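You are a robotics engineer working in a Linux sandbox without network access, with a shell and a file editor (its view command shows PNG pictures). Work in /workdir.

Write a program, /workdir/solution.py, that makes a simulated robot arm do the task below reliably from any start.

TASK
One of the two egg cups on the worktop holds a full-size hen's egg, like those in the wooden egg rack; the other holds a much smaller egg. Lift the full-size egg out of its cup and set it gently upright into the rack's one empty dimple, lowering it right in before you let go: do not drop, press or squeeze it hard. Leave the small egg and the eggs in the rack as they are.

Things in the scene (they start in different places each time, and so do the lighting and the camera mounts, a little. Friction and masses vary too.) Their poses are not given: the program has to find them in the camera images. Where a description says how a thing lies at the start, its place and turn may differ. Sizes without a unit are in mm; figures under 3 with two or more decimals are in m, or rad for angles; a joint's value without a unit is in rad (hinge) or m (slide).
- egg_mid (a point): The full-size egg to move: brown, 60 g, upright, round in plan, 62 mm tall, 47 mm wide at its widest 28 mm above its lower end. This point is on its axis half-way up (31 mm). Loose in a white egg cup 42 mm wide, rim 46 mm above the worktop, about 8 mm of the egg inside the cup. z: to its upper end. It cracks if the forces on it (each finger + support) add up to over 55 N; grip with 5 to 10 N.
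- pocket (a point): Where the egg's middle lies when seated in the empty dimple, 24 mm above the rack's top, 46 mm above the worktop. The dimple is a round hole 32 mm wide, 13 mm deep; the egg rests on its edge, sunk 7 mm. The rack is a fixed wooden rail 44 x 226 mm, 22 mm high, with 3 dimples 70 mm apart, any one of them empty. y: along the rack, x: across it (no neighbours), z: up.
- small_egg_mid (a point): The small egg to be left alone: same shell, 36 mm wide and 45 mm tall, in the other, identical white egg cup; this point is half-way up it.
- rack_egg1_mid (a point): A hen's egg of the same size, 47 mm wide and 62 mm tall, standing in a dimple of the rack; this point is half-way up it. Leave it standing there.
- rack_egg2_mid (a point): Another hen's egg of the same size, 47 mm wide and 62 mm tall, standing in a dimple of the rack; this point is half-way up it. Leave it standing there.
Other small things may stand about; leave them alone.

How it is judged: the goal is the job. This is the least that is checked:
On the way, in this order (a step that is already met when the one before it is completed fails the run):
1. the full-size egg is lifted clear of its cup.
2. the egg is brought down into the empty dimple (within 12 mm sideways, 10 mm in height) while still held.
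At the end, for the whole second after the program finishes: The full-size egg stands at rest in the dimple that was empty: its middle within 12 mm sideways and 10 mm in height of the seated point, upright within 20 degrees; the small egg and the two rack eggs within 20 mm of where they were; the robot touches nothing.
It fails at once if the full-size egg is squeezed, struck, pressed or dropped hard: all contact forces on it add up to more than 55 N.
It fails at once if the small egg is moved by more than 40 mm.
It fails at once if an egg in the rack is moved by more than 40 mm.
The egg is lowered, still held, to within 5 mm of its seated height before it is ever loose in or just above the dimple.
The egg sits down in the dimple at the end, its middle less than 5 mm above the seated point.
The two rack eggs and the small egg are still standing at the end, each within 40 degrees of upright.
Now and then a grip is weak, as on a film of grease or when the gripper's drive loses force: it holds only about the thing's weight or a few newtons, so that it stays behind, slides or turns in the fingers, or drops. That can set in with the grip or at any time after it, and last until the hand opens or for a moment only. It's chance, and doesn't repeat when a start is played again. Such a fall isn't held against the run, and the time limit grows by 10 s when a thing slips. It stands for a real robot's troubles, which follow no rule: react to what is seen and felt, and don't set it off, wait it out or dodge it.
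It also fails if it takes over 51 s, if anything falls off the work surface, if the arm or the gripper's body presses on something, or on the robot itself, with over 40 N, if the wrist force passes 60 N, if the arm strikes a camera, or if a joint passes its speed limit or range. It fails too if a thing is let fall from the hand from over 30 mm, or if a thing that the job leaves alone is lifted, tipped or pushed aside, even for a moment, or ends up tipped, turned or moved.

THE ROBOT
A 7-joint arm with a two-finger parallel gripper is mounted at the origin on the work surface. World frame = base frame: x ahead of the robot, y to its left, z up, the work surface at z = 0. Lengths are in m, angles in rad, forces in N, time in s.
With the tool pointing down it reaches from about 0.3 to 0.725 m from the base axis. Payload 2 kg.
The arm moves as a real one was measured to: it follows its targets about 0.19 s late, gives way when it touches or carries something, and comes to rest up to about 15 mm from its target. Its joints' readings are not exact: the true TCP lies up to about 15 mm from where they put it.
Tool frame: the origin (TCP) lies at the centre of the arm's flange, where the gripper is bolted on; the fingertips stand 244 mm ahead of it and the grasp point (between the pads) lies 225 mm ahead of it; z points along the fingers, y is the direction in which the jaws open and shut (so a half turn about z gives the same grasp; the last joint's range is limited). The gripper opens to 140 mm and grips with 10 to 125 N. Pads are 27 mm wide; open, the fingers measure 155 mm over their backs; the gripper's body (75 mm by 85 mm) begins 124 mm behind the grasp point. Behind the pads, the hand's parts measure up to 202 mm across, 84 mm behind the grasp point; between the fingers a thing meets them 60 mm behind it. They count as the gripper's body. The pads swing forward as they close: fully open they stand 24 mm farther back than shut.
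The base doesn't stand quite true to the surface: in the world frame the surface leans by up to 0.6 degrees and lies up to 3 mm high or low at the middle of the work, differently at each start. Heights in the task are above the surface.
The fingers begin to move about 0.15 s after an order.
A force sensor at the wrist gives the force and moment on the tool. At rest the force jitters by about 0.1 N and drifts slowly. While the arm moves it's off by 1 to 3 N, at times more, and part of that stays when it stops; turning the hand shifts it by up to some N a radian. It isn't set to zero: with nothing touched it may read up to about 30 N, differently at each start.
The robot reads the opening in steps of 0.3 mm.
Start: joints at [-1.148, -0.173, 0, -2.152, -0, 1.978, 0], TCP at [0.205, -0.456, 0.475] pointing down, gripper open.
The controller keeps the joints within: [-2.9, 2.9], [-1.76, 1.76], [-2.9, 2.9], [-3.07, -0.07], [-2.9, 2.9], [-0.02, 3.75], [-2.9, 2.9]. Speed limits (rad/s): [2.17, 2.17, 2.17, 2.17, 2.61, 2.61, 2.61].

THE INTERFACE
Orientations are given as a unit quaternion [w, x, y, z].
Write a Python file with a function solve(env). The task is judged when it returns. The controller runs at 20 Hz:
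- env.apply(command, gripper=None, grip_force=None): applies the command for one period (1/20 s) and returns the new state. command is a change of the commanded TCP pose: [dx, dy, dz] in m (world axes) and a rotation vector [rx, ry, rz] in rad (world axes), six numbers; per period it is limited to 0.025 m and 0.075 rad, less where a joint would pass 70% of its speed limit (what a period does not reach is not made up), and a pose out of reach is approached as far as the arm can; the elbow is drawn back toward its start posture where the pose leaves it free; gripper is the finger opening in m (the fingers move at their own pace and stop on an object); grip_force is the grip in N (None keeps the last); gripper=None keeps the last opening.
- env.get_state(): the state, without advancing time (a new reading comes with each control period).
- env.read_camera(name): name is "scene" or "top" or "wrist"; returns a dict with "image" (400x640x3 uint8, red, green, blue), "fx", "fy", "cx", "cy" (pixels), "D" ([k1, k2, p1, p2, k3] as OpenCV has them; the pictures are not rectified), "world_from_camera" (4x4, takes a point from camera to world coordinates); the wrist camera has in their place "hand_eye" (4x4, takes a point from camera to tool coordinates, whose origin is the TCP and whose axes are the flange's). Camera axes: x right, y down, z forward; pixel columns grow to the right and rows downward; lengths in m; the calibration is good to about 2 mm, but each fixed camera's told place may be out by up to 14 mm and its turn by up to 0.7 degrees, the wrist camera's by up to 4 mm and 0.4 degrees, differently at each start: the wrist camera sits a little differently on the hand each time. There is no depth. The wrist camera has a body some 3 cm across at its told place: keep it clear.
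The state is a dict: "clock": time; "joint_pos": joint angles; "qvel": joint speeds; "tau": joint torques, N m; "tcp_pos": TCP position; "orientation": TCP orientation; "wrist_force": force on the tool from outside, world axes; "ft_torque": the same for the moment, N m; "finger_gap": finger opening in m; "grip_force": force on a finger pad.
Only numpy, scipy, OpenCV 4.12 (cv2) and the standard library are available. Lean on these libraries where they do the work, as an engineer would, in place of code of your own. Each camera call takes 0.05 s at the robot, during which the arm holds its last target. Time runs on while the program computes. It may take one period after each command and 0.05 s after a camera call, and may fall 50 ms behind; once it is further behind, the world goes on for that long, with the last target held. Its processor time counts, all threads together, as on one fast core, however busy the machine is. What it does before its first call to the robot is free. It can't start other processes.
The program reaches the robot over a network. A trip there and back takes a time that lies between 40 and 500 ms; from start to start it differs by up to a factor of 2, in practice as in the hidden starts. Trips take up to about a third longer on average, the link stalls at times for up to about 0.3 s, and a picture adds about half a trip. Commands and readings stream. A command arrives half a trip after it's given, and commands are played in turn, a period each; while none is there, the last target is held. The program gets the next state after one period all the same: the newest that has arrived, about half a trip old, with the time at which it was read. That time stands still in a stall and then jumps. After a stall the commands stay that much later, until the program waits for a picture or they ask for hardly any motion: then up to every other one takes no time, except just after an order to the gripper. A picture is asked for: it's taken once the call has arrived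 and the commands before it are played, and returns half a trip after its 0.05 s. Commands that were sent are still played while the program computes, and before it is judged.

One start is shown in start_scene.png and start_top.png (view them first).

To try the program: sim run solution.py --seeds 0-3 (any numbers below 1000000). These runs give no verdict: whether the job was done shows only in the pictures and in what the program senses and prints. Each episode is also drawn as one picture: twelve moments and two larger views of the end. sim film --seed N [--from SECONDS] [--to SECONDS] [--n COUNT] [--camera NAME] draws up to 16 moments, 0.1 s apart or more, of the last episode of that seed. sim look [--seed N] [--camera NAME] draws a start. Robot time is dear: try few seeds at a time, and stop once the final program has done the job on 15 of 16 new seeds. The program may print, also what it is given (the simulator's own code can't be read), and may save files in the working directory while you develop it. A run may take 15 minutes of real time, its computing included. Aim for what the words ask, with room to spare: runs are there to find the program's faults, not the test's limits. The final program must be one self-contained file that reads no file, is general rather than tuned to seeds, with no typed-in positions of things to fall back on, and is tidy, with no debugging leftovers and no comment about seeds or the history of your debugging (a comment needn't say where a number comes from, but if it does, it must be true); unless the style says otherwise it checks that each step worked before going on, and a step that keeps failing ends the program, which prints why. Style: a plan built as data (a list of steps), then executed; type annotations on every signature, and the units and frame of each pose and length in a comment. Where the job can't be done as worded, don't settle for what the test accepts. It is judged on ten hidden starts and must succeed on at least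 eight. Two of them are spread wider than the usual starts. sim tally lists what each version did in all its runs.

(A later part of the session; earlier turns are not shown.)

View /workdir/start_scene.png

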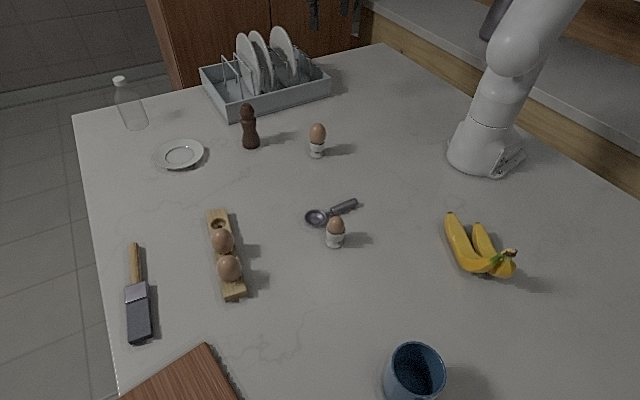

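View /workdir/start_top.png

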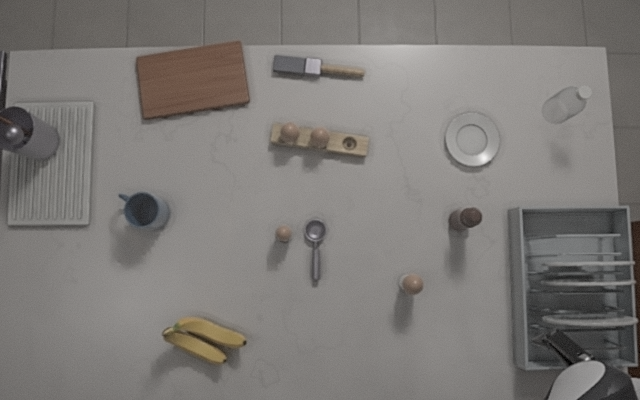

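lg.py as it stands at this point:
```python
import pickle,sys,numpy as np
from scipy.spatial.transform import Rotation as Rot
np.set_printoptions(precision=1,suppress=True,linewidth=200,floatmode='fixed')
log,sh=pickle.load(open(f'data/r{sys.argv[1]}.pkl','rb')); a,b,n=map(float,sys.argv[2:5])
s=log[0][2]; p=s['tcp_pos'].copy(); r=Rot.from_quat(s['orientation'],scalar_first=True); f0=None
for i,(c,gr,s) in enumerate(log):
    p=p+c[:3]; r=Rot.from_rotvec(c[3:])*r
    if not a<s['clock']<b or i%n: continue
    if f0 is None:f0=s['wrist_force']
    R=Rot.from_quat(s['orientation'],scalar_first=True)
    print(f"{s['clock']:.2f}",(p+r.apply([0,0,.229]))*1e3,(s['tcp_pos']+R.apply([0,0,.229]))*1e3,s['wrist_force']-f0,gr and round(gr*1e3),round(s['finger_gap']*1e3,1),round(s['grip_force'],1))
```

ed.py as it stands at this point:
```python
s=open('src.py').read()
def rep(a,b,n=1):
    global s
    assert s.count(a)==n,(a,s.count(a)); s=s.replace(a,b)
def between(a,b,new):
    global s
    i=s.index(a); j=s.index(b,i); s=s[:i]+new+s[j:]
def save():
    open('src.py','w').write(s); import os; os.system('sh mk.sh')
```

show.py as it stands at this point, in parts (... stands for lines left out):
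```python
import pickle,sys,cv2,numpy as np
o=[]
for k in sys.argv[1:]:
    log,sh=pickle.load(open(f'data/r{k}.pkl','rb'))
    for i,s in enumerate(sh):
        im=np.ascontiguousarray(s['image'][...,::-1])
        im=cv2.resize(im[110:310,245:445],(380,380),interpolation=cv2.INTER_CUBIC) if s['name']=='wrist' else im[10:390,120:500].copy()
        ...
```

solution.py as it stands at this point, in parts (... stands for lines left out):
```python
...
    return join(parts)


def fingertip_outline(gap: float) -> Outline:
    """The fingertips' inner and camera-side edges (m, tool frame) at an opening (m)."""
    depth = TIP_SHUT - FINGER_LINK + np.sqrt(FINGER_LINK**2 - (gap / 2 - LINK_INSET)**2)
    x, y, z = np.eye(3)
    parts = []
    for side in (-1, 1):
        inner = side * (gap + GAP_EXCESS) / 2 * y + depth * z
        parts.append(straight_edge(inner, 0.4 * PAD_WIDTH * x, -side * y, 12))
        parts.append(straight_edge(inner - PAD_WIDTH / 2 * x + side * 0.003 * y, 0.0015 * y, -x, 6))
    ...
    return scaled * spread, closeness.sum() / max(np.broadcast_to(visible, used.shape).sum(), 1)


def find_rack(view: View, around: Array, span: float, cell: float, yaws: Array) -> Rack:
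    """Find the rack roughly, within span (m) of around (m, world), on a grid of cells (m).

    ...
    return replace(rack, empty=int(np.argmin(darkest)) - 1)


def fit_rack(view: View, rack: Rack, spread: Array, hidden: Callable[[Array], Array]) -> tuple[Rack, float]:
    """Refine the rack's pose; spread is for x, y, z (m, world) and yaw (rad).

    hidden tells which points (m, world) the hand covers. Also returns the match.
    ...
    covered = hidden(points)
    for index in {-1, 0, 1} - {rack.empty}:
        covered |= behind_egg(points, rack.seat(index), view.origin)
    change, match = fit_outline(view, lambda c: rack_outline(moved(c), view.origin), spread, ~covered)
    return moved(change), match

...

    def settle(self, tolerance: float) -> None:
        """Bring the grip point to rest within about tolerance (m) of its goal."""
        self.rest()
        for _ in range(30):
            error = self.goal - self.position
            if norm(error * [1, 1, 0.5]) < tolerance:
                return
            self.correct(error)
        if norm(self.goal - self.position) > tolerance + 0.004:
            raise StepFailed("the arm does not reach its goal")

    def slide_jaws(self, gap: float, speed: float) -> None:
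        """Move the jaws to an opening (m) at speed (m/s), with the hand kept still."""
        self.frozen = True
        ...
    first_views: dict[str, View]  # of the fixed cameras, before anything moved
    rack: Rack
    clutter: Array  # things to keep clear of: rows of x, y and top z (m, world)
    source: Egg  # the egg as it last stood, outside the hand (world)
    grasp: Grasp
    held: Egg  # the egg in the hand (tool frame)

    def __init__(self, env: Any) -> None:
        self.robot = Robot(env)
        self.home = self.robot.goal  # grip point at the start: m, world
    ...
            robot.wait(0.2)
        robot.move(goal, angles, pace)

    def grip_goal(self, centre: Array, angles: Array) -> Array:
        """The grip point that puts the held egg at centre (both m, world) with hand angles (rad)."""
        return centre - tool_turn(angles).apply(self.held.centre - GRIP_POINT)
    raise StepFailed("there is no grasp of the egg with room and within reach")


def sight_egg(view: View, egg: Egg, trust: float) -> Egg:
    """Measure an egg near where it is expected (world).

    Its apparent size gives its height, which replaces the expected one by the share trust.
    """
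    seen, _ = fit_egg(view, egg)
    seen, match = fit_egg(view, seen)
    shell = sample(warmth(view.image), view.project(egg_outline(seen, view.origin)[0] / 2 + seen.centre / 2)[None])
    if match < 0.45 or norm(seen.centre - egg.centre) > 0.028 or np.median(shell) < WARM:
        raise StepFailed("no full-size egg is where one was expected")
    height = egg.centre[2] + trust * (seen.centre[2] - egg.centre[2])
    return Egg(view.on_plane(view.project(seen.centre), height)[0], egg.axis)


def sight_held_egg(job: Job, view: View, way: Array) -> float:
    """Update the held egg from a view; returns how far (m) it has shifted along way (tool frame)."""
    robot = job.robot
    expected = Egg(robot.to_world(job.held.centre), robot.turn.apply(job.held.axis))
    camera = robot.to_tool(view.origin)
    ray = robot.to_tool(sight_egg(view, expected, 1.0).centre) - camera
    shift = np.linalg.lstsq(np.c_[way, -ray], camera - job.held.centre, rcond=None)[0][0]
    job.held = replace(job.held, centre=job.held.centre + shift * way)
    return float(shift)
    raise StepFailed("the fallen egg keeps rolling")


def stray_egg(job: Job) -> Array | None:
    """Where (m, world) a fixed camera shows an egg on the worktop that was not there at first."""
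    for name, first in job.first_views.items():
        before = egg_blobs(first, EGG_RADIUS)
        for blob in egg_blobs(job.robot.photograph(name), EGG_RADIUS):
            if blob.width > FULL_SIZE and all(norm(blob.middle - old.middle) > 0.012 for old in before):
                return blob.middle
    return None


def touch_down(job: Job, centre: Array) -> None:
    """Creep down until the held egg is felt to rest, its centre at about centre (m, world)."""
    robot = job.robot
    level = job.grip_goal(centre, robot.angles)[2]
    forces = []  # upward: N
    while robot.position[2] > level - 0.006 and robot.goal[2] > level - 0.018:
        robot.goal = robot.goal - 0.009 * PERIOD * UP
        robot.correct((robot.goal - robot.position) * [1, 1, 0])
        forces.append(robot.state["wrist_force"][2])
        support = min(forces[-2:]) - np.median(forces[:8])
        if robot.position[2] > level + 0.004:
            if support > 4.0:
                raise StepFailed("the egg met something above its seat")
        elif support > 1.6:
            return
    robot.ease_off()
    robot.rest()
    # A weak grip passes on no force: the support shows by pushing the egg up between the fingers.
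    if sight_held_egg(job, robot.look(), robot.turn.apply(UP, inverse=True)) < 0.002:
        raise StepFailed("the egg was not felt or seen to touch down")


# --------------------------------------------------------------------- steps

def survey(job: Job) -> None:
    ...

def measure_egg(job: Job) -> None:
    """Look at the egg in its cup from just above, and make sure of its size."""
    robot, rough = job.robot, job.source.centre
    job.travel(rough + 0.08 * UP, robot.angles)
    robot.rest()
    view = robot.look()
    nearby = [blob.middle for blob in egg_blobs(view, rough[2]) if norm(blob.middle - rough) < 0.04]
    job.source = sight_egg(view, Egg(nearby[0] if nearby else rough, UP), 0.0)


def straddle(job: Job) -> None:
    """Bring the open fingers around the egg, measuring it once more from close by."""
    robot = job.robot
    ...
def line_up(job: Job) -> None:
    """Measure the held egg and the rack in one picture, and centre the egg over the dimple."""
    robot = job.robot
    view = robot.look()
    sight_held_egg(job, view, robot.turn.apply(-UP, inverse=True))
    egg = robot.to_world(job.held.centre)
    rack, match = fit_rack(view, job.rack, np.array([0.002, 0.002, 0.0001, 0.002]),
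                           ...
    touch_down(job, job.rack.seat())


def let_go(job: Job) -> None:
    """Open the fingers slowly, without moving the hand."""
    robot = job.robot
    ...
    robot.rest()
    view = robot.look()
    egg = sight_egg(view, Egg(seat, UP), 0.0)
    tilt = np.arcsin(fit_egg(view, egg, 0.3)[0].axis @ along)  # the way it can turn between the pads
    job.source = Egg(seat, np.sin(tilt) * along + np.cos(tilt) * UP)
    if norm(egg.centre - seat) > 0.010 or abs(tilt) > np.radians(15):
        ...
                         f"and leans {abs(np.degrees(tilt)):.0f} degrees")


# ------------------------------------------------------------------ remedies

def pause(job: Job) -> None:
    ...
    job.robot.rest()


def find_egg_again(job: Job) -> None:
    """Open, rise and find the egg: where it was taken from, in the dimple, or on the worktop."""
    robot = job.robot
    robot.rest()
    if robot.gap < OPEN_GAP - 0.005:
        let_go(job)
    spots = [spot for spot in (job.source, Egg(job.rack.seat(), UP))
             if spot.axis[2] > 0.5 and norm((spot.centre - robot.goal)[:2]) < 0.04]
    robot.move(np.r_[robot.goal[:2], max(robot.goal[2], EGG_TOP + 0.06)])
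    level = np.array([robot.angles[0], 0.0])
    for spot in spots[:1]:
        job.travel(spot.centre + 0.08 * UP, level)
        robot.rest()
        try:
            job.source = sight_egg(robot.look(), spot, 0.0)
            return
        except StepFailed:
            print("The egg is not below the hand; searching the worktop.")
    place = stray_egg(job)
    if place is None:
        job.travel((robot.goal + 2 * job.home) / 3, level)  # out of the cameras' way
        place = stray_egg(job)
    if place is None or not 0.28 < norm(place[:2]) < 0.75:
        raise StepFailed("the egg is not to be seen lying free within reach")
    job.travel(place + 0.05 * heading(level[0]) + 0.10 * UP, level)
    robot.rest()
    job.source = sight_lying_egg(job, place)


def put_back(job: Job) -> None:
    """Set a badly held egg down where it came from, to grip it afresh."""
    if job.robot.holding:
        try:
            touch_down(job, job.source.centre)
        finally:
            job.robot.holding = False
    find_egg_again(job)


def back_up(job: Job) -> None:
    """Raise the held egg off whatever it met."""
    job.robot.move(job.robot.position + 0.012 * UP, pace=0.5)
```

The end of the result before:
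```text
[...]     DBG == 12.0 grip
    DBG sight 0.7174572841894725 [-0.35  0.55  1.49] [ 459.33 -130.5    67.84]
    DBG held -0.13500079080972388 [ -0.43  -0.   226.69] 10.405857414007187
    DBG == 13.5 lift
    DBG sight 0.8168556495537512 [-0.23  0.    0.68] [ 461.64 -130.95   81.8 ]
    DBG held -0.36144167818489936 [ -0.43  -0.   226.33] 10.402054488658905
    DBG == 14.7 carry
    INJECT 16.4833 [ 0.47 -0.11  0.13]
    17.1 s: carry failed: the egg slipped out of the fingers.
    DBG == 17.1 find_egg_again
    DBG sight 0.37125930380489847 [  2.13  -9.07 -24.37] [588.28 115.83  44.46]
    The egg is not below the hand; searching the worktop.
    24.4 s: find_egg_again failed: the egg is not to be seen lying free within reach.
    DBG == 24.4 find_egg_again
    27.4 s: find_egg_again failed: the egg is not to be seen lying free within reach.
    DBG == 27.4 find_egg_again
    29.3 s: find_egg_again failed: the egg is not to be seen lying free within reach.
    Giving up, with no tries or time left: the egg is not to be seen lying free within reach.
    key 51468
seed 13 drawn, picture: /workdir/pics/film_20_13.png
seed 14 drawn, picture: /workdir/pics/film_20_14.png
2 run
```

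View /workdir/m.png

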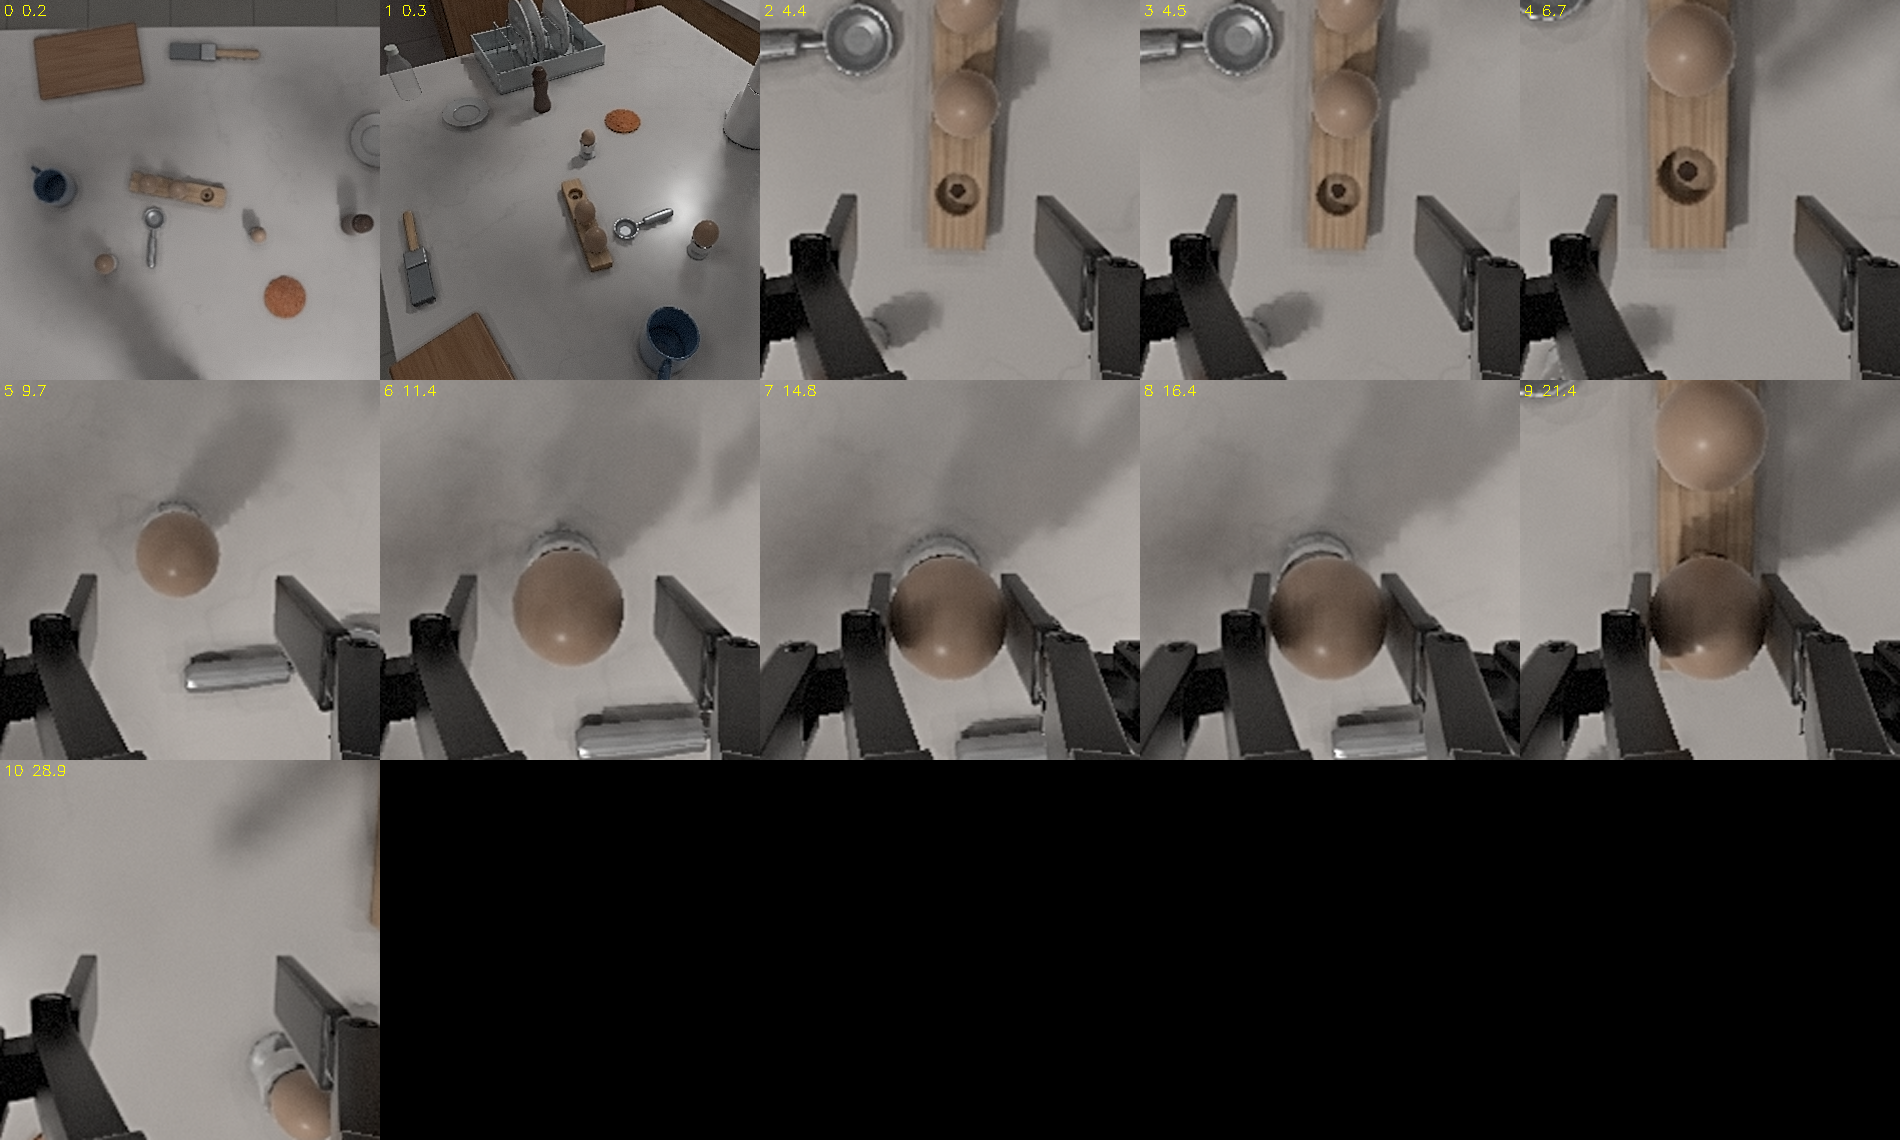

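```bash
cd /workdir; sed -i 's/for i,s in enumerate(sh):/for i,s in list(enumerate(sh))[int(__import__("os").environ.get("FROM",0)):]:/' show.py; FROM=8 python3 show.py 96832 40562 51468; python3 lg.py 96832 18.4 22 3; echo; python3 lg.py 40562 43 48 3; echo; python3 lg.py 74398 33.5 35 2; sim tally | tail -4
```

View /workdir/m.png

View /workdir/pics/film_20_13.png

```text
18.48 [ 668.4 -206.4   63.7] [ 666.2 -202.0   72.4] [0.0 0.0 0.0] None 45.8 10.5
18.62 [ 667.4 -206.1   65.2] [ 665.9 -202.0   63.7] [-0.1  0.1  0.6] 52 45.8 10.5
18.77 [ 665.4 -205.5   67.6] [ 666.1 -202.1   62.7] [-0.5  0.4  1.6] 36 46.8 0.5
19.19 [ 662.0 -204.4   67.1] [ 669.6 -202.9   65.2] [0.1 0.0 0.6] None 44.2 10.0
19.33 [ 667.4 -205.6   56.9] [ 669.3 -203.0   64.9] [-0.2  0.3  1.1] None 44.2 10.0
19.49 [ 669.5 -205.8   49.2] [ 669.0 -202.6   64.4] [0.8 0.1 2.8] None 44.2 10.4
19.63 [ 669.7 -205.8   48.2] [ 669.5 -202.6   63.6] [-0.5 -0.1  7.0] None 44.2 11.2
19.78 [ 669.8 -205.8   48.2] [ 669.5 -202.6   63.6] [-0.9  0.4  7.3] None 44.2 11.3
19.94 [ 669.8 -205.8   48.2] [ 669.5 -202.6   63.6] [-1.0  0.2  7.2] None 44.2 11.3
20.08 [ 669.6 -205.9   47.1] [ 669.5 -202.6   63.6] [-1.1  0.2  7.3] None 44.2 11.3
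20.23 [ 669.2 -206.2   44.1] [ 669.5 -202.6   63.6] [-1.1  0.5  7.8] None 44.2 11.3
20.38 [ 668.7 -206.4   41.1] [ 669.5 -202.7   63.5] [-1.6  0.6  9.8] None 44.2 11.7
20.53 [ 668.3 -206.7   38.1] [ 669.5 -202.7   63.3] [-1.9  0.9 11.8] None 44.2 12.0
20.69 [ 667.8 -207.0   36.6] [ 669.5 -202.7   63.2] [-2.4  1.5 14.0] None 44.2 12.4
20.83 [ 667.4 -207.3   36.6] [ 669.5 -202.8   63.1] [-2.8  1.8 15.0] None 44.2 12.6
20.98 [ 667.0 -207.6   36.6] [ 669.5 -202.8   63.1] [-2.8  1.8 15.1] None 44.2 12.6
21.14 [ 666.5 -207.8   36.6] [ 669.5 -202.8   63.1] [-2.8  1.9 15.5] None 44.2 12.7
21.29 [ 666.1 -208.1   36.6] [ 669.5 -202.8   63.1] [-2.8  2.1 15.6] None 44.2 12.7
21.43 [ 665.6 -208.3   36.6] [ 669.5 -202.8   63.0] [-2.9  2.2 15.9] None 44.2 12.8
21.58 [ 665.4 -208.5   36.9] [ 669.5 -202.9   63.0] [-2.9  2.5 16.2] None 44.2 12.8
21.73 [ 666.7 -208.6   40.4] [ 669.5 -202.9   63.0] [-2.7  2.5 16.4] None 44.2 12.8
21.89 [ 666.2 -208.0   48.7] [ 669.5 -202.9   63.1] [-2.6  2.6 14.5] None 44.2 12.6

43.10 [567.5 177.3  63.8] [569.0 168.7  59.5] [0.0 0.0 0.0] None 45.8 10.7
43.24 [566.4 177.4  63.5] [568.6 169.5  59.6] [-0.1  0.2  0.3] None 45.8 10.7
43.39 [567.2 175.3  63.9] [567.5 170.7  59.2] [-0.3 -0.2 -0.3] None 45.8 10.7
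43.54 [567.5 174.1  63.9] [567.3 170.8  59.2] [ 0.3 -0.3 -0.1] None 45.8 10.7
43.69 [567.2 173.7  63.6] [567.7 170.2  59.6] [-0.2  0.4 -0.2] None 45.8 10.7
43.83 [566.4 173.9  63.0] [568.0 169.6  59.9] [ 0.3 -0.2 -0.2] None 45.8 10.7
43.99 [565.3 174.6  62.0] [568.4 169.0  60.2] [-0.0 -0.5 -0.4] None 45.8 10.7
44.14 [564.2 175.4  61.2] [568.5 168.7  60.4] [ 0.0 -0.4  0.1] None 45.8 10.7
44.30 [564.1 175.1  60.7] [567.8 169.3  60.2] [-0.3 -0.2  0.2] None 45.8 10.7
44.44 [565.0 173.8  60.7] [567.1 170.0  59.7] [-0.1 -0.7 -0.0] None 45.8 10.7
44.59 [565.1 173.3  60.5] [567.0 169.8  59.5] [-0.1 -0.8 -0.1] None 45.8 10.7
44.74 [566.7 174.4  57.8] [566.6 169.2  59.2] [-0.3 -0.4 -0.3] None 45.8 10.7
44.89 [568.8 176.3  54.9] [566.3 168.5  59.0] [-0.5 -0.3 -0.0] None 45.8 10.7
45.04 [569.6 177.5  52.9] [566.1 168.2  58.2] [ 0.0 -0.2 -0.3] None 45.8 10.7
45.20 [568.7 177.5  51.9] [567.7 169.0  56.1] [ 0.2 -0.5  0.3] None 45.8 10.7
45.35 [565.1 175.4  52.6] [568.4 169.6  53.9] [ 0.3 -0.1 -0.2] None 45.8 10.7
45.49 [564.1 174.1  51.9] [567.7 169.5  52.5] [-0.1 -0.4  0.3] None 45.8 10.7
45.65 [565.1 174.5  49.7] [567.1 169.3  51.7] [ 0.3 -0.2  0.4] None 45.8 10.7
45.80 [567.0 176.2  46.9] [566.2 168.6  50.8] [ 0.6 -0.5  0.4] None 45.8 10.7
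45.93 [568.5 177.7  44.8] [565.3 168.1  49.9] [ 0.1 -0.5  0.1] None 45.8 10.7
46.09 [568.8 178.1  43.6] [566.3 168.9  48.0] [ 0.4 -0.4 -0.1] None 45.8 10.7
46.23 [565.7 175.5  44.7] [567.2 169.8  46.2] [ 0.9 -0.3  0.3] None 45.8 10.7
46.39 [564.9 174.1  44.3] [566.7 169.5  44.5] [0.4 0.0 0.1] None 45.8 10.7
46.55 [565.5 174.5  42.4] [566.5 168.9  43.6] [ 0.3 -0.1  0.3] None 45.8 10.7
46.69 [567.0 176.2  39.5] [566.2 168.4  42.8] [ 0.1 -0.1  0.9] None 45.8 10.7
46.84 [567.0 176.2  43.2] [565.8 168.2  41.9] [0.7 0.3 1.1] None 45.8 10.8
46.99 [567.0 176.2  43.2] [565.7 168.4  41.8] [ 0.5 -0.1  0.8] None 45.8 10.8
47.43 [564.8 175.6  44.6] [565.7 168.3  41.9] [ 0.4 -0.0  0.7] None 45.8 10.8
47.58 [561.7 174.6  49.8] [565.7 168.3  41.9] [ 0.4 -0.2  0.8] None 45.8 10.8
47.73 [560.7 173.6  56.5] [565.3 168.7  41.7] [ 0.7 -0.7  0.8] None 45.8 10.8
47.88 [561.0 172.7  60.4] [565.5 169.1  42.6] [-0.0 -0.3 -0.1] None 45.8 10.7

33.51 [457.0 -69.2  73.7] [457.0 -67.6  70.9] [0.0 0.0 0.0] 40 50.2 0.0
33.62 [457.0 -69.2  73.7] [457.2 -67.6  70.9] [-0.2 -0.1  0.7] 36 46.1 6.0
33.73 [457.0 -69.2  73.7] [457.2 -67.6  70.9] [-0.4 -0.3  0.8] None 45.8 10.6
33.83 [457.0 -69.2  73.7] [457.2 -67.6  70.9] [-0.4 -0.1  0.5] None 45.8 10.7
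33.92 [457.0 -69.2  73.7] [457.2 -67.6  70.9] [-0.3 -0.0  0.2] None 46.5 3.8
34.02 [457.0 -69.2  73.7] [457.2 -67.6  70.9] [-0.1 -0.2 -0.1] None 46.5 3.4
34.12 [457.0 -69.2  73.7] [457.2 -67.6  70.9] [-0.3 -0.3  0.2] None 46.5 3.4
34.22 [457.0 -69.2  73.7] [457.2 -67.6  70.9] [-0.3 -0.1  0.0] None 46.5 3.4
34.33 [457.0 -69.2  73.7] [457.2 -67.6  70.9] [-0.2 -0.2 -0.1] None 46.5 3.4
34.42 [457.0 -69.2  73.7] [457.2 -67.6  70.9] [-0.1 -0.1  0.2] None 46.5 3.4
34.52 [457.0 -69.2  73.7] [457.2 -67.6  70.9] [-0.1 -0.2  0.1] None 46.5 3.4
34.62 [457.0 -69.2  73.7] [457.2 -67.6  70.9] [-0.2 -0.1  0.2] None 46.5 3.4
34.72 [457.0 -69.2  73.7] [457.2 -67.6  70.9] [-0.2 -0.2  0.2] None 46.5 3.4
34.83 [457.0 -69.2  73.7] [457.2 -67.6  70.9] [-0.3 -0.2  0.1] None 46.5 3.4
34.90 [457.0 -69.2  73.3] [457.2 -67.6  70.9] [-0.3  0.0  0.0] None 46.5 3.4
34.90 [457.0 -69.2  73.3] [457.2 -67.6  70.9] [-0.3  0.0  0.0] None 46.5 3.4
version 6, inj_lift.py: 1 runs, on seeds 16; peak wrist force 4 N, highest fall 4 mm, largest shift of a thing to be left alone 3 mm
version 7, inj_dimple.py: 1 runs, on seeds 17; peak wrist force 16 N, highest fall 7 mm, largest shift of a thing to be left alone 0 mm
version 8, inj_carry.py: 2 runs, on seeds 13-14; peak wrist force 2 N, highest fall 79 mm, largest shift of a thing to be left alone 98 mm
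The program as it stands hasn't run.
```

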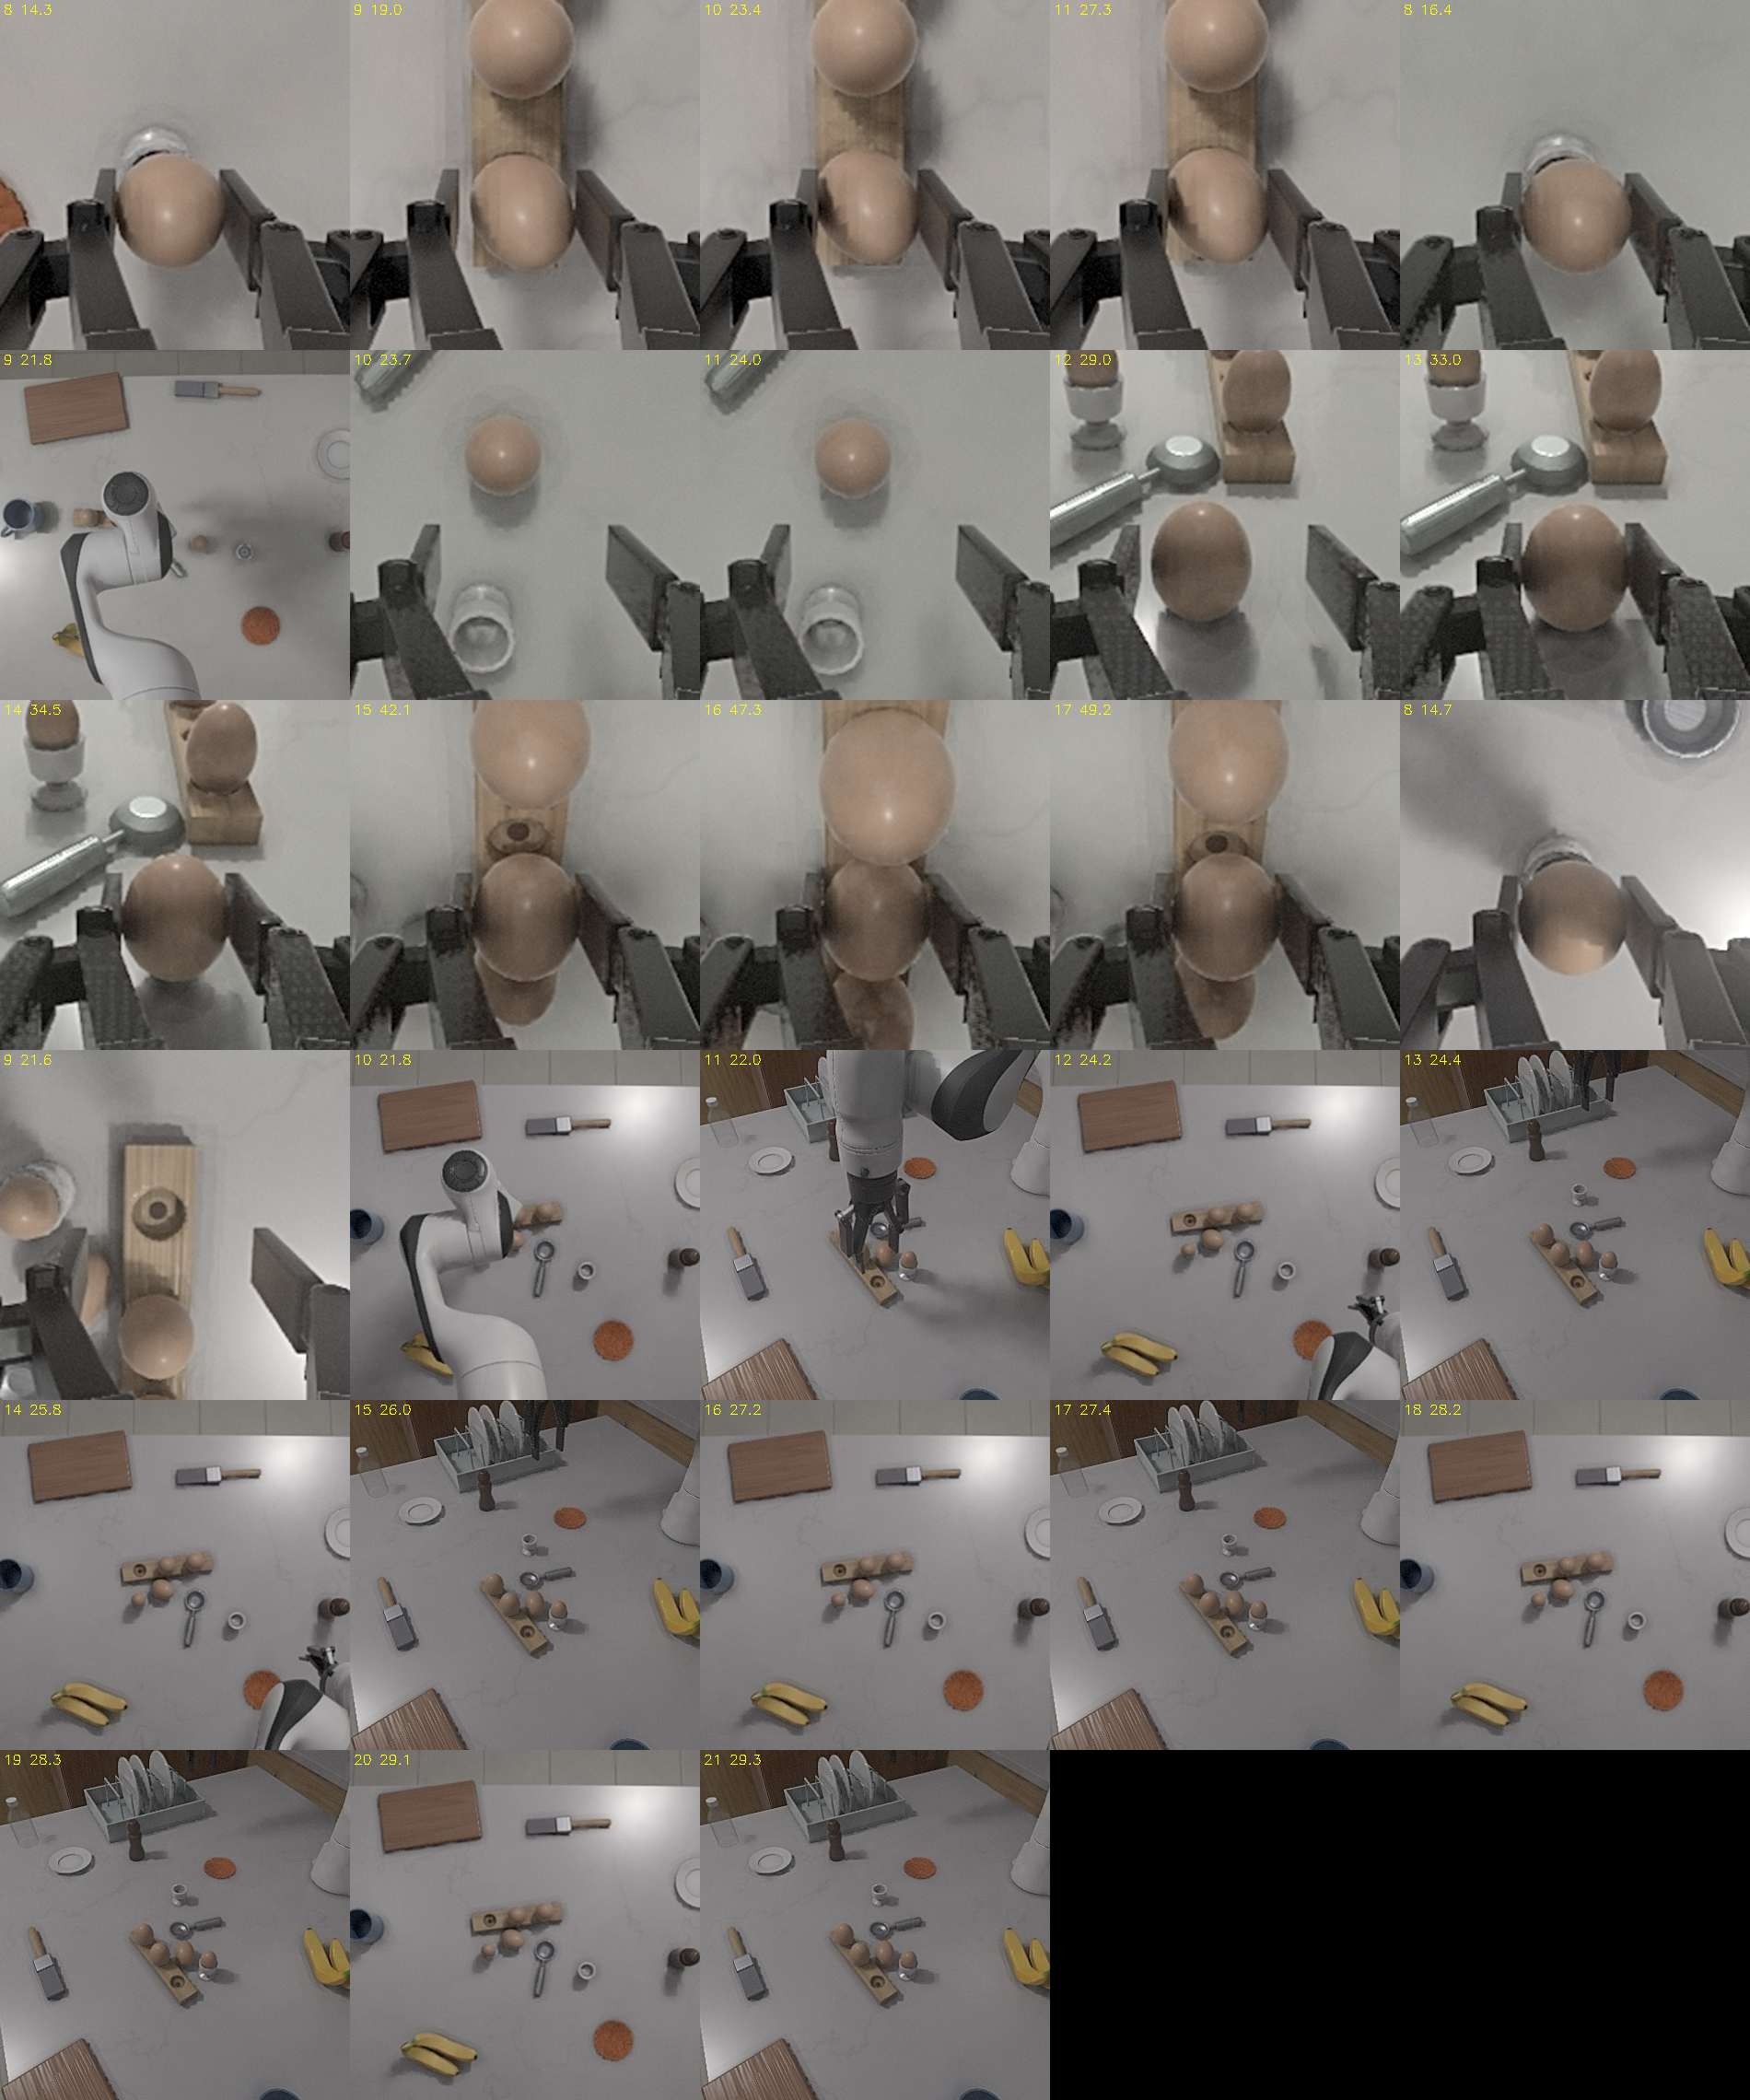

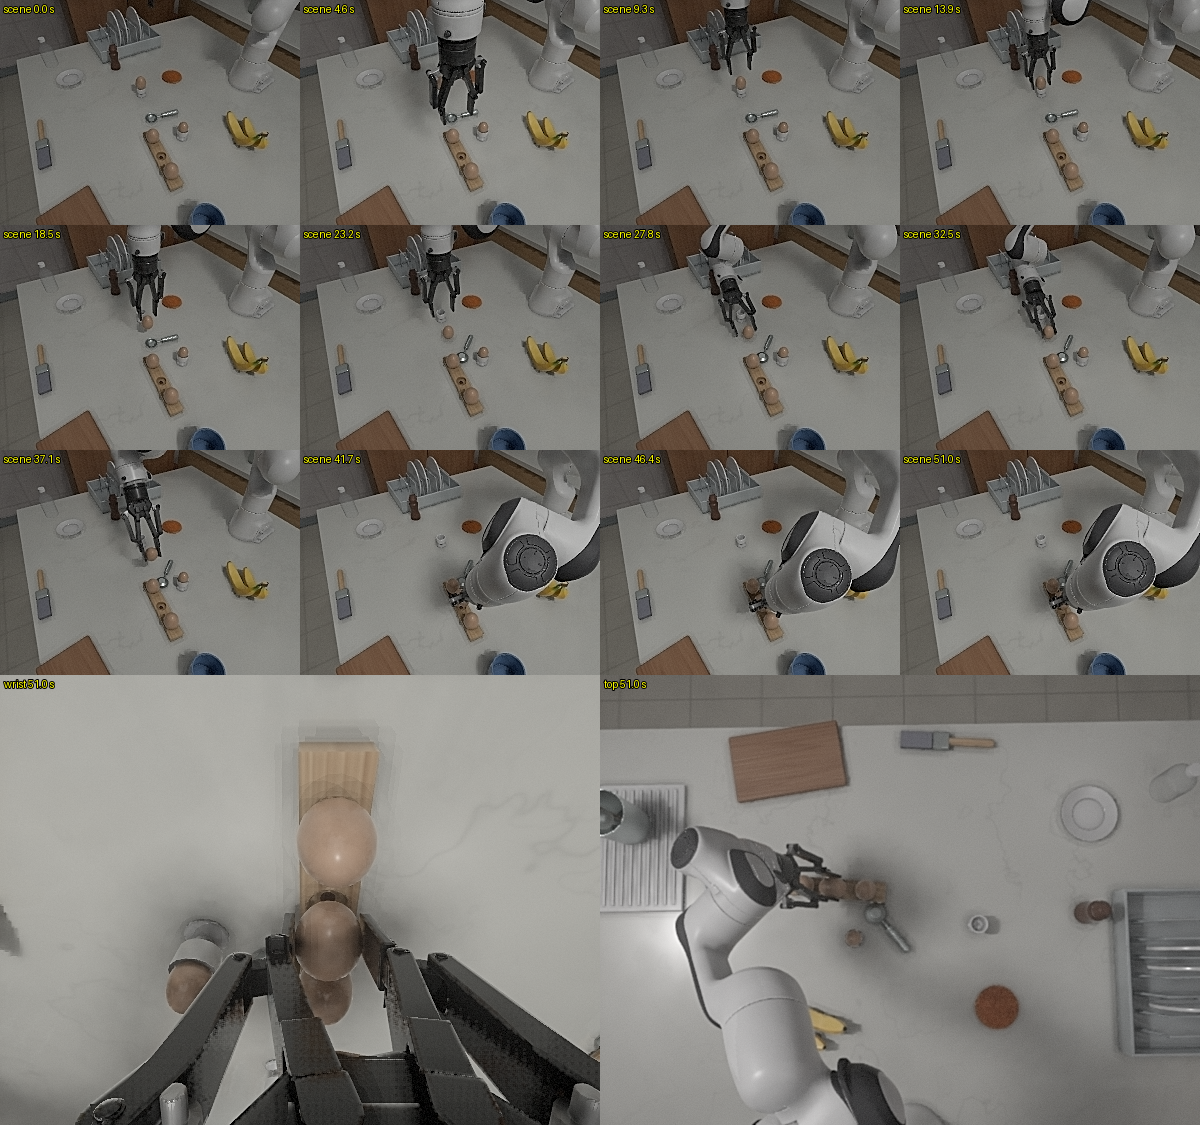

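```bash
cd /workdir; python3 - <<'E'
from ed import *
rep("def find_rack(",'''def best_egg(view: View, eggs: list[Egg]) -> int:
    """Which of some guesses at an egg (world) has the clearest outline, warmer inside than out."""
    colour, _ = edge_layers(view.image)
    points, normals = join([egg_outline(egg, view.origin) for egg in eggs])
    pixels = view.project(points).reshape(len(eggs), -1, 2)
    half = 0.7 * unit(view.project(points + 1e-4 * normals).reshape(pixels.shape) - pixels)
    step = sample(colour, pixels - half) - sample(colour, pixels + half)
    return int(np.argmax(np.mean(np.tanh(abs(step[..., 0]) / 20) + np.tanh(step[..., 1] / 20), axis=1)))


def find_rack(''')
between("def sight_held_egg","def stray_egg",'''def sight_held_egg(job: Job, view: View, way: Array, low: float, high: float) -> float:
    """Update the held egg; returns its shift (m), between low and high, along way (tool frame)."""
    robot, held = job.robot, job.held
    shifts = np.linspace(low, high, 45)
    centres = held.centre + shifts[:, None] * way
    axis = robot.turn.apply(held.axis)
    best = best_egg(view, [Egg(centre, axis) for centre in robot.to_world(centres)])
    job.held = replace(held, centre=centres[best])
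    print("DBG held",round(shifts[best]*1e3,1),job.held.centre*1e3,round(robot.state['grip_force'],1),round(robot.gap*1e3,1))
    return float(shifts[best])


def sight_slide(job: Job, view: View) -> float:
    """Update the held egg; returns how far (m) it has slid down since it was last seen."""
    robot = job.robot
    down = robot.turn.apply(-UP, inverse=True)
    if robot.gap > job.grip_gap - 0.001:
        return sight_held_egg(job, view, down, -0.010, 0.024)
    # Narrower jaws hold only the egg's pointed half, and its shape tells how much of it.
    beyond_tips = EGG_ABOVE * np.sqrt(1 - (robot.gap / job.grip_gap)**2)
    slide = tip_depth(robot.gap) + beyond_tips - job.held.centre[2]
    job.held = replace(job.held, centre=job.held.centre + slide * down)
    print("DBG pinched",slide,robot.gap)
    return slide


def sight_fallen_egg(job: Job, near: Array) -> Egg:
    """Measure an egg on the worktop near a point (m, world), once it has stopped rolling."""
    for _ in range(12):
        view = job.robot.look()
        blobs = [blob for blob in egg_blobs(view, job.worktop + EGG_RADIUS) if norm(blob.middle - near) < 0.07]
        if not blobs:
            raise StepFailed("the fallen egg is not where it was seen")
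        blob = min(blobs, key=lambda blob: norm(blob.middle - near))
        if norm(blob.middle - near) < 0.0007:
            break
        near = blob.middle
    else:
        raise StepFailed("the fallen egg keeps rolling")
    fits = []
    for axis, height in ((heading(blob.yaw), EGG_RADIUS), (-heading(blob.yaw), EGG_RADIUS), (UP, EGG_BELOW)):
        guess = Egg(blob.middle - (EGG_ABOVE - EGG_BELOW) / 2 * axis, axis)
        egg, match = fit_egg(view, guess, 1e-3 if axis is UP else 0.05)
        fits.append((match, Egg(view.on_plane(view.project(egg.centre), job.worktop + height)[0], egg.axis)))
        print("DBG fallen",match,egg.centre*1e3,egg.axis)
    return max(fits, key=lambda fit: fit[0])[1]


''')
between("def stray_egg","# --------------------------------------------------------------------- steps",'''def stray_egg(job: Job) -> Array | None:
    """Where (m, world) a fixed camera shows an egg on a part of the worktop that was bare at first."""
    for name, first in job.first_views.items():
        for blob in egg_blobs(job.robot.photograph(name), EGG_RADIUS):
            was_warm = sample(warmth(first.image), first.project(blob.middle)[None])[0, 0] > WARM
            if blob.width > FULL_SIZE and not was_warm and 0.28 < norm(blob.middle[:2]) < 0.76:
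                return blob.middle
    return None


def touch_down(job: Job, centre: Array) -> bool:
    """Creep down with the held egg to about centre (m, world); returns whether it was felt to rest."""
    robot = job.robot
    level = job.grip_goal(centre, robot.angles)[2]
    floor = min(level, centre[2]) - 0.006  # keeps the fingertips off the support
    forces = []  # upward: N
    while robot.position[2] > floor and robot.goal[2] > floor - 0.012:
        robot.goal = robot.goal - 0.009 * PERIOD * UP
        robot.correct((robot.goal - robot.position) * [1, 1, 0])
        forces.append(robot.state["wrist_force"][2])
        support = min(forces[-2:]) - np.median(forces[:8])
        if robot.position[2] > level + 0.004:
            if support > 4.0:
                raise StepFailed("the egg met something above its seat")
        elif support > 1.6:
            print("DBG touch",(robot.position-job.grip_goal(centre, robot.angles))*1e3,support)
            return True
    return False


''')
rep('''def fingertip_outline(''','''def tip_depth(gap: float) -> float:
    """z (m, tool frame) of the fingertips at an opening (m)."""
    return TIP_SHUT - FINGER_LINK + np.sqrt(FINGER_LINK**2 - (gap / 2 - LINK_INSET)**2)


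def fingertip_outline(''')
rep("    depth = TIP_SHUT - FINGER_LINK + np.sqrt(FINGER_LINK**2 - (gap / 2 - LINK_INSET)**2)\n","")
rep("+ depth * z","+ tip_depth(gap) * z")
rep("    held: Egg  # the egg in the hand (tool frame)\n","    held: Egg  # the egg in the hand (tool frame)\n    grip_gap: float  # the opening when the egg was gripped: m\n")
rep("    source: Egg  #","    cup: Array  # centre of the egg while it was in its cup: m, world\n    source: Egg  #")
rep("else rough, UP), 0.0)\n","else rough, UP), 0.0)\n    job.cup = job.source.centre\n")
rep("    def grip_goal(",'''    def short_of_egg(self, distance: float) -> Array:
        """The grip point (m, world) that is a distance (m) back from the grasp, along the fingers."""
        offset = self.grasp.hold - GRIP_POINT + [0, 0, distance]
        return self.source.centre - tool_turn(self.grasp.pick).apply(offset)

    def grip_goal(''')
between("def straddle","def let_go",'''def approach(job: Job) -> None:
    """Choose a grasp and bring the open fingers down beside the egg."""
    robot = job.robot
    job.grasp = choose_grasp(job)
    print("DBG",job.grasp)
    if norm(job.grasp.pick - robot.angles) > 0.1 or norm((job.short_of_egg(0.07) - robot.goal)[:2]) > 0.006:
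        job.travel(job.short_of_egg(0.07), job.grasp.pick)
        robot.rest()
        job.source = sight_egg(robot.look(), job.source, 0.0)
        robot.move(job.short_of_egg(0.06))
    robot.move(job.short_of_egg(0.012), job.grasp.pick, 0.8)
    robot.settle(0.005)


def centre_on_egg(job: Job) -> None:
    """Measure the egg from close by and centre the fingers on it."""
    robot = job.robot
    job.source = sight_egg(robot.look(), job.source, 0.7)
    robot.move(job.short_of_egg(0.0), pace=0.7)
    robot.settle(0.001)
    print("DBG at",(robot.position-robot.goal)*1e3)


def grip(job: Job) -> None:
    """Close slowly, check the width and force of the grip, and note how the egg sits in it."""
    robot = job.robot
    robot.slide_jaws(SHUT_GAP, 0.04)
    view = robot.look()
    force = robot.state["grip_force"]
    if not HOLDING_GAP < robot.gap < 0.051 or force < 0.5 * GRIP_FORCE:
        raise StepFailed(f"a poor grip, {robot.gap * 1000:.0f} mm wide with {force:.1f} N")
    job.grip_gap, robot.holding = robot.gap, True
    axis = robot.turn.apply(job.source.axis, inverse=True)
    job.held = Egg(robot.to_tool(job.source.centre) * [1, 0, 1], axis)
    sight_held_egg(job, view, np.array([1.0, 0.0, 0.0]), -0.004, 0.004)
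    sight_held_egg(job, view, np.array([0.0, 1.0, 0.0]), -0.001, 0.001)


def lift(job: Job) -> None:
    """Raise the egg just clear and see that it has come along, firmly held."""
    robot = job.robot
    robot.move(robot.goal + 0.014 * UP, pace=0.5)
    robot.rest()
    if sight_slide(job, robot.look()) > 0.004:
        raise StepFailed("the egg slides in the fingers")
    if robot.state["grip_force"] < 0.5 * GRIP_FORCE:
        raise StepFailed("the grip has gone weak")


def carry(job: Job) -> None:
    """Take the egg to just above the dimple; Robot.tick watches the grip on the way."""
    job.travel(job.grip_goal(job.rack.seat() + 0.025 * UP, job.grasp.place), job.grasp.place)
    job.robot.settle(0.004)


def line_up(job: Job) -> None:
    """Measure the held egg and the rack in one picture, and centre the egg over the dimple."""
    robot = job.robot
    view = robot.look()
    sight_slide(job, view)
    egg = robot.to_world(job.held.centre)

    def hidden(points: Array) -> Array:
        return robot.hides(points, view.origin) | behind_egg(points, egg, view.origin)

    # The readings' errors change once the hand is turned from how it measured the rack.
    turned = norm(robot.angles - [job.rack.yaw, 0.0]) > 0.2
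    spread = np.array([0.005, 0.005, 0.001, 0.01] if turned else [0.002, 0.002, 0.0001, 0.002])
    rack, match = fit_rack(view, job.rack, spread, hidden, 14.0 if turned else 6.0)
    print("DBG lineup",match,(rack.seat()-job.rack.seat())*1e3)
    if match > 0.3 and norm(rack.seat() - job.rack.seat()) < 3.5 * spread[0]:
        job.rack = rack
    else:
        print("The rack is not clear past the egg; going by its earlier measurement.")
    robot.move(job.grip_goal(job.rack.seat() + 0.010 * UP, robot.angles), pace=0.7)
    robot.settle(0.0015)


def lower(job: Job) -> None:
    """Lower the egg until the dimple bears it."""
    robot = job.robot
    if not touch_down(job, job.rack.seat()):
        # A weak grip passes on little force: the dimple pushes the egg up between the fingers.
        robot.ease_off()
        robot.rest()
        if sight_slide(job, robot.look()) > -0.002:
            raise StepFailed("the egg was not felt or seen to touch down")


''')
rep('''def fit_rack(view: View, rack: Rack, spread: Array, hidden: Callable[[Array], Array]) -> tuple[Rack, float]:
    """Refine the rack's pose; spread''','''def fit_rack(view: View, rack: Rack, spread: Array, hidden: Callable[[Array], Array],
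             reach: float = 6.0) -> tuple[Rack, float]:
    """Refine the rack's pose within reach (px); spread''')
rep("spread, ~covered)","spread, ~covered, reach)")
between("    tilt = np.arcsin(fit_egg","# ------------------------------------------------------------------ remedies",'''    axis = fit_egg(view, egg, 0.3)[0].axis
    axis = unit(axis - np.clip(axis @ across, -0.12, 0.12) * across)  # lean toward the camera is less sure
    job.source = Egg(seat, axis)
    offset, degrees = norm(egg.centre - seat), np.degrees(np.arccos(axis[2]))
    print("DBG inspect",(egg.centre-seat)*1e3,axis,degrees)
    if offset > 0.010 or degrees > 15:
        raise StepFailed(f"the egg is {offset * 1000:.0f} mm off its seat and leans {degrees:.0f} degrees")


''')
between("def find_egg_again","def back_up",'''def find_egg_again(job: Job) -> None:
    """Open, rise and find the egg: where it was taken from, in the dimple, or on the worktop."""
    robot = job.robot
    robot.slide_jaws(OPEN_GAP, 0.15)
    level = np.array([robot.angles[0], 0.0])
    below = [spot for spot in (Egg(job.rack.seat(), UP), job.source)
             if spot.axis[2] > 0.5 and norm((spot.centre - robot.position)[:2]) < 0.025]
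    robot.move(np.r_[robot.goal[:2], max(robot.goal[2], EGG_TOP + 0.045)])
    if below:
        job.travel(below[0].centre + 0.08 * UP, level)
        robot.rest()
        try:
            job.source = sight_egg(robot.look(), below[0], 0.0)
            return
        except StepFailed:
            print("The egg is not below the hand; searching the worktop.")
    place = stray_egg(job)
    if place is None:
        job.travel((robot.goal + 2 * job.home) / 3, level)  # out of the cameras' way
        place = stray_egg(job)
    if place is None:
        raise StepFailed("the egg is not to be seen lying free within reach")
    job.keep_clear(job.cup, job.worktop + CUP_HEIGHT)
    job.travel(place + 0.05 * heading(level[0]) + 0.10 * UP, level)
    robot.rest()
    job.source = sight_fallen_egg(job, place)


def put_back(job: Job) -> None:
    """Set a badly held egg down where it came from and open, to grip it afresh."""
    if job.robot.holding:
        touch_down(job, job.source.centre)
    let_go(job)


''')
between("REGRASP = ","ATTEMPTS",'''REGRASP = Retry(find_egg_again, approach)
PLAN = [
    Step(survey, Retry(pause, survey)),
    Step(calibrate_wrist, Retry(pause, calibrate_wrist)),
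    Step(measure_rack, Retry(pause, calibrate_wrist)),
    Step(measure_egg, Retry(pause, measure_egg)),
    Step(approach, REGRASP),
    Step(centre_on_egg, REGRASP),
    Step(grip, Retry(let_go, centre_on_egg)),
    Step(lift, REGRASP, Retry(put_back, centre_on_egg)),
    Step(carry, REGRASP, Retry(back_up, carry)),
    Step(line_up, REGRASP, Retry(back_up, carry)),
    Step(lower, REGRASP, Retry(back_up, carry)),
    Step(let_go, Retry(pause, let_go)),
    Step(withdraw, Retry(pause, withdraw)),
    Step(inspect, Retry(pause, approach), retry_before=38.0),
]
''')
rep('''        self.rest()
        for _ in range(30):
            error = self.goal - self.position
            if norm(error * [1, 1, 0.5]) < tolerance:
                return
''','''        self.rest()
        force = np.array(self.state["wrist_force"])
        for _ in range(30):
            error = self.goal - self.position
            if norm(error * [1, 1, 0.5]) < tolerance:
                return
            if norm(self.state["wrist_force"] - force) > 4.0:
                self.trim = np.zeros(3)
                raise StepFailed("something is in the hand's way")
''')
between("def sight_egg","def sight_held_egg",'''def sight_egg(view: View, egg: Egg, trust: float) -> Egg:
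    """Measure an egg near where it is expected (world).

    Its apparent size gives its height, which replaces the expected one by the share trust.
    """
    starts = [blob.middle for blob in egg_blobs(view, egg.centre[2]) if norm(blob.middle - egg.centre) < 0.04]
    start = replace(egg, centre=starts[0]) if starts else egg
    seen, match = fit_egg(view, fit_egg(view, start)[0])
    if match < 0.6:  # it may lean
        seen, match = fit_egg(view, seen, 0.3)
    inner_ring = (egg_outline(seen, view.origin)[0] + seen.centre) / 2
    shell = np.median(sample(warmth(view.image), view.project(inner_ring)[None]))
    print("DBG sight",match,(seen.centre-egg.centre)*1e3,egg.centre*1e3,shell)
    if match < 0.45 or norm(seen.centre - start.centre) > 0.028 or shell < WARM:
        raise StepFailed("no full-size egg is where one was expected")
    height = egg.centre[2] + trust * (seen.centre[2] - egg.centre[2])
    return Egg(view.on_plane(view.project(seen.centre), height)[0], egg.axis)


''')
between("    robot, rough = job.robot, job.source.centre","    job.cup =",'''    robot = job.robot
    job.travel(job.source.centre + 0.08 * UP, robot.angles)
    robot.rest()
    job.source = sight_egg(robot.look(), job.source, 0.0)
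''')
rep('''    view = robot.look()
    egg = sight_egg(view, Egg(seat, UP), 0.0)''','''    view = robot.look()
    job.source = Egg(seat, UP)
    egg = sight_egg(view, job.source, 0.0)''')
save()
E
cat > t8.py <<'E'
from src import *; import pickle,re,io,contextlib,time
np.set_printoptions(precision=1,suppress=True,linewidth=200)
txt=open('all.txt').read(); seen={}
for blk in re.split(r'\nseed \d+: ',txt):
    k=re.search(r'key (\d+)',blk)
    if k: seen[k[1]]=blk
for k,blk in seen.items():
    log,sh=pickle.load(open(f'data/r{k}.pkl','rb'))
    class E:
        i=7
        def get_state(s): return sh[s.i]['state']
        def read_camera(s,n): return sh[s.i]
    e=E(); j=Job(e); r=j.robot; r.mount_error=np.array(re.search(r'mount \[(.*?)\]',blk)[1].split(),float)/1e3
    H=np.array(re.search(r'held \S+ \[(.*?)\]',blk)[1].split(),float)/1e3; o=[]; prev=False
    for e.i in range(7,len(sh)):
        hold=sh[e.i]['name']=='wrist' and .042<sh[e.i]['state']['finger_gap']<.05
        if hold:
          with contextlib.redirect_stdout(io.StringIO()):
            v=r.look()
            if not prev:
                j.grip_gap=r.gap; j.held=Egg(H,-UP); o.append(('G',round(1e3*sight_held_egg(j,v,np.eye(3)[0],-.004,.004),1),round(1e3*sight_held_egg(j,v,np.eye(3)[1],-.001,.001),1))); h=j.held
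            j.held=h; t=time.time(); o.append(round(1e3*float(sight_slide(j,v)),1)); t=time.time()-t
        prev=hold
    print(k,o,round(t,3))
E
python3 t8.py
```

```text
81994 [('G', -0.5, 0.3), 0.0, -0.7, 0.0] 0.009
68894 [('G', 0.0, 0.4), 0.0, -0.7, -0.7] 0.012
89959 [('G', -0.2, 0.4), 0.0, 0.0, -0.7] 0.007
40562 [('G', 0.2, 0.4), 0.0, 0.0, ('G', 0.4, 0.6), 0.0, 0.8, -1.5, -0.7, -0.7] 0.006
51468 [('G', 0.4, 0.2), 0.8, 0.8] 0.006
46304 [('G', -0.4, 0.3), 0.0, -1.5, -1.5] 0.006
74398 [('G', 0.0, 0.4), 0.0, 14.0, ('G', -0.5, 1.0), 0.0, 0.0, ('G', -0.5, 1.0), 0.0, 0.0, 0.0] 0.007
96832 [('G', -0.2, 0.5), 0.0, 0.0, -4.6, 23.9, 23.9] 0.0
```

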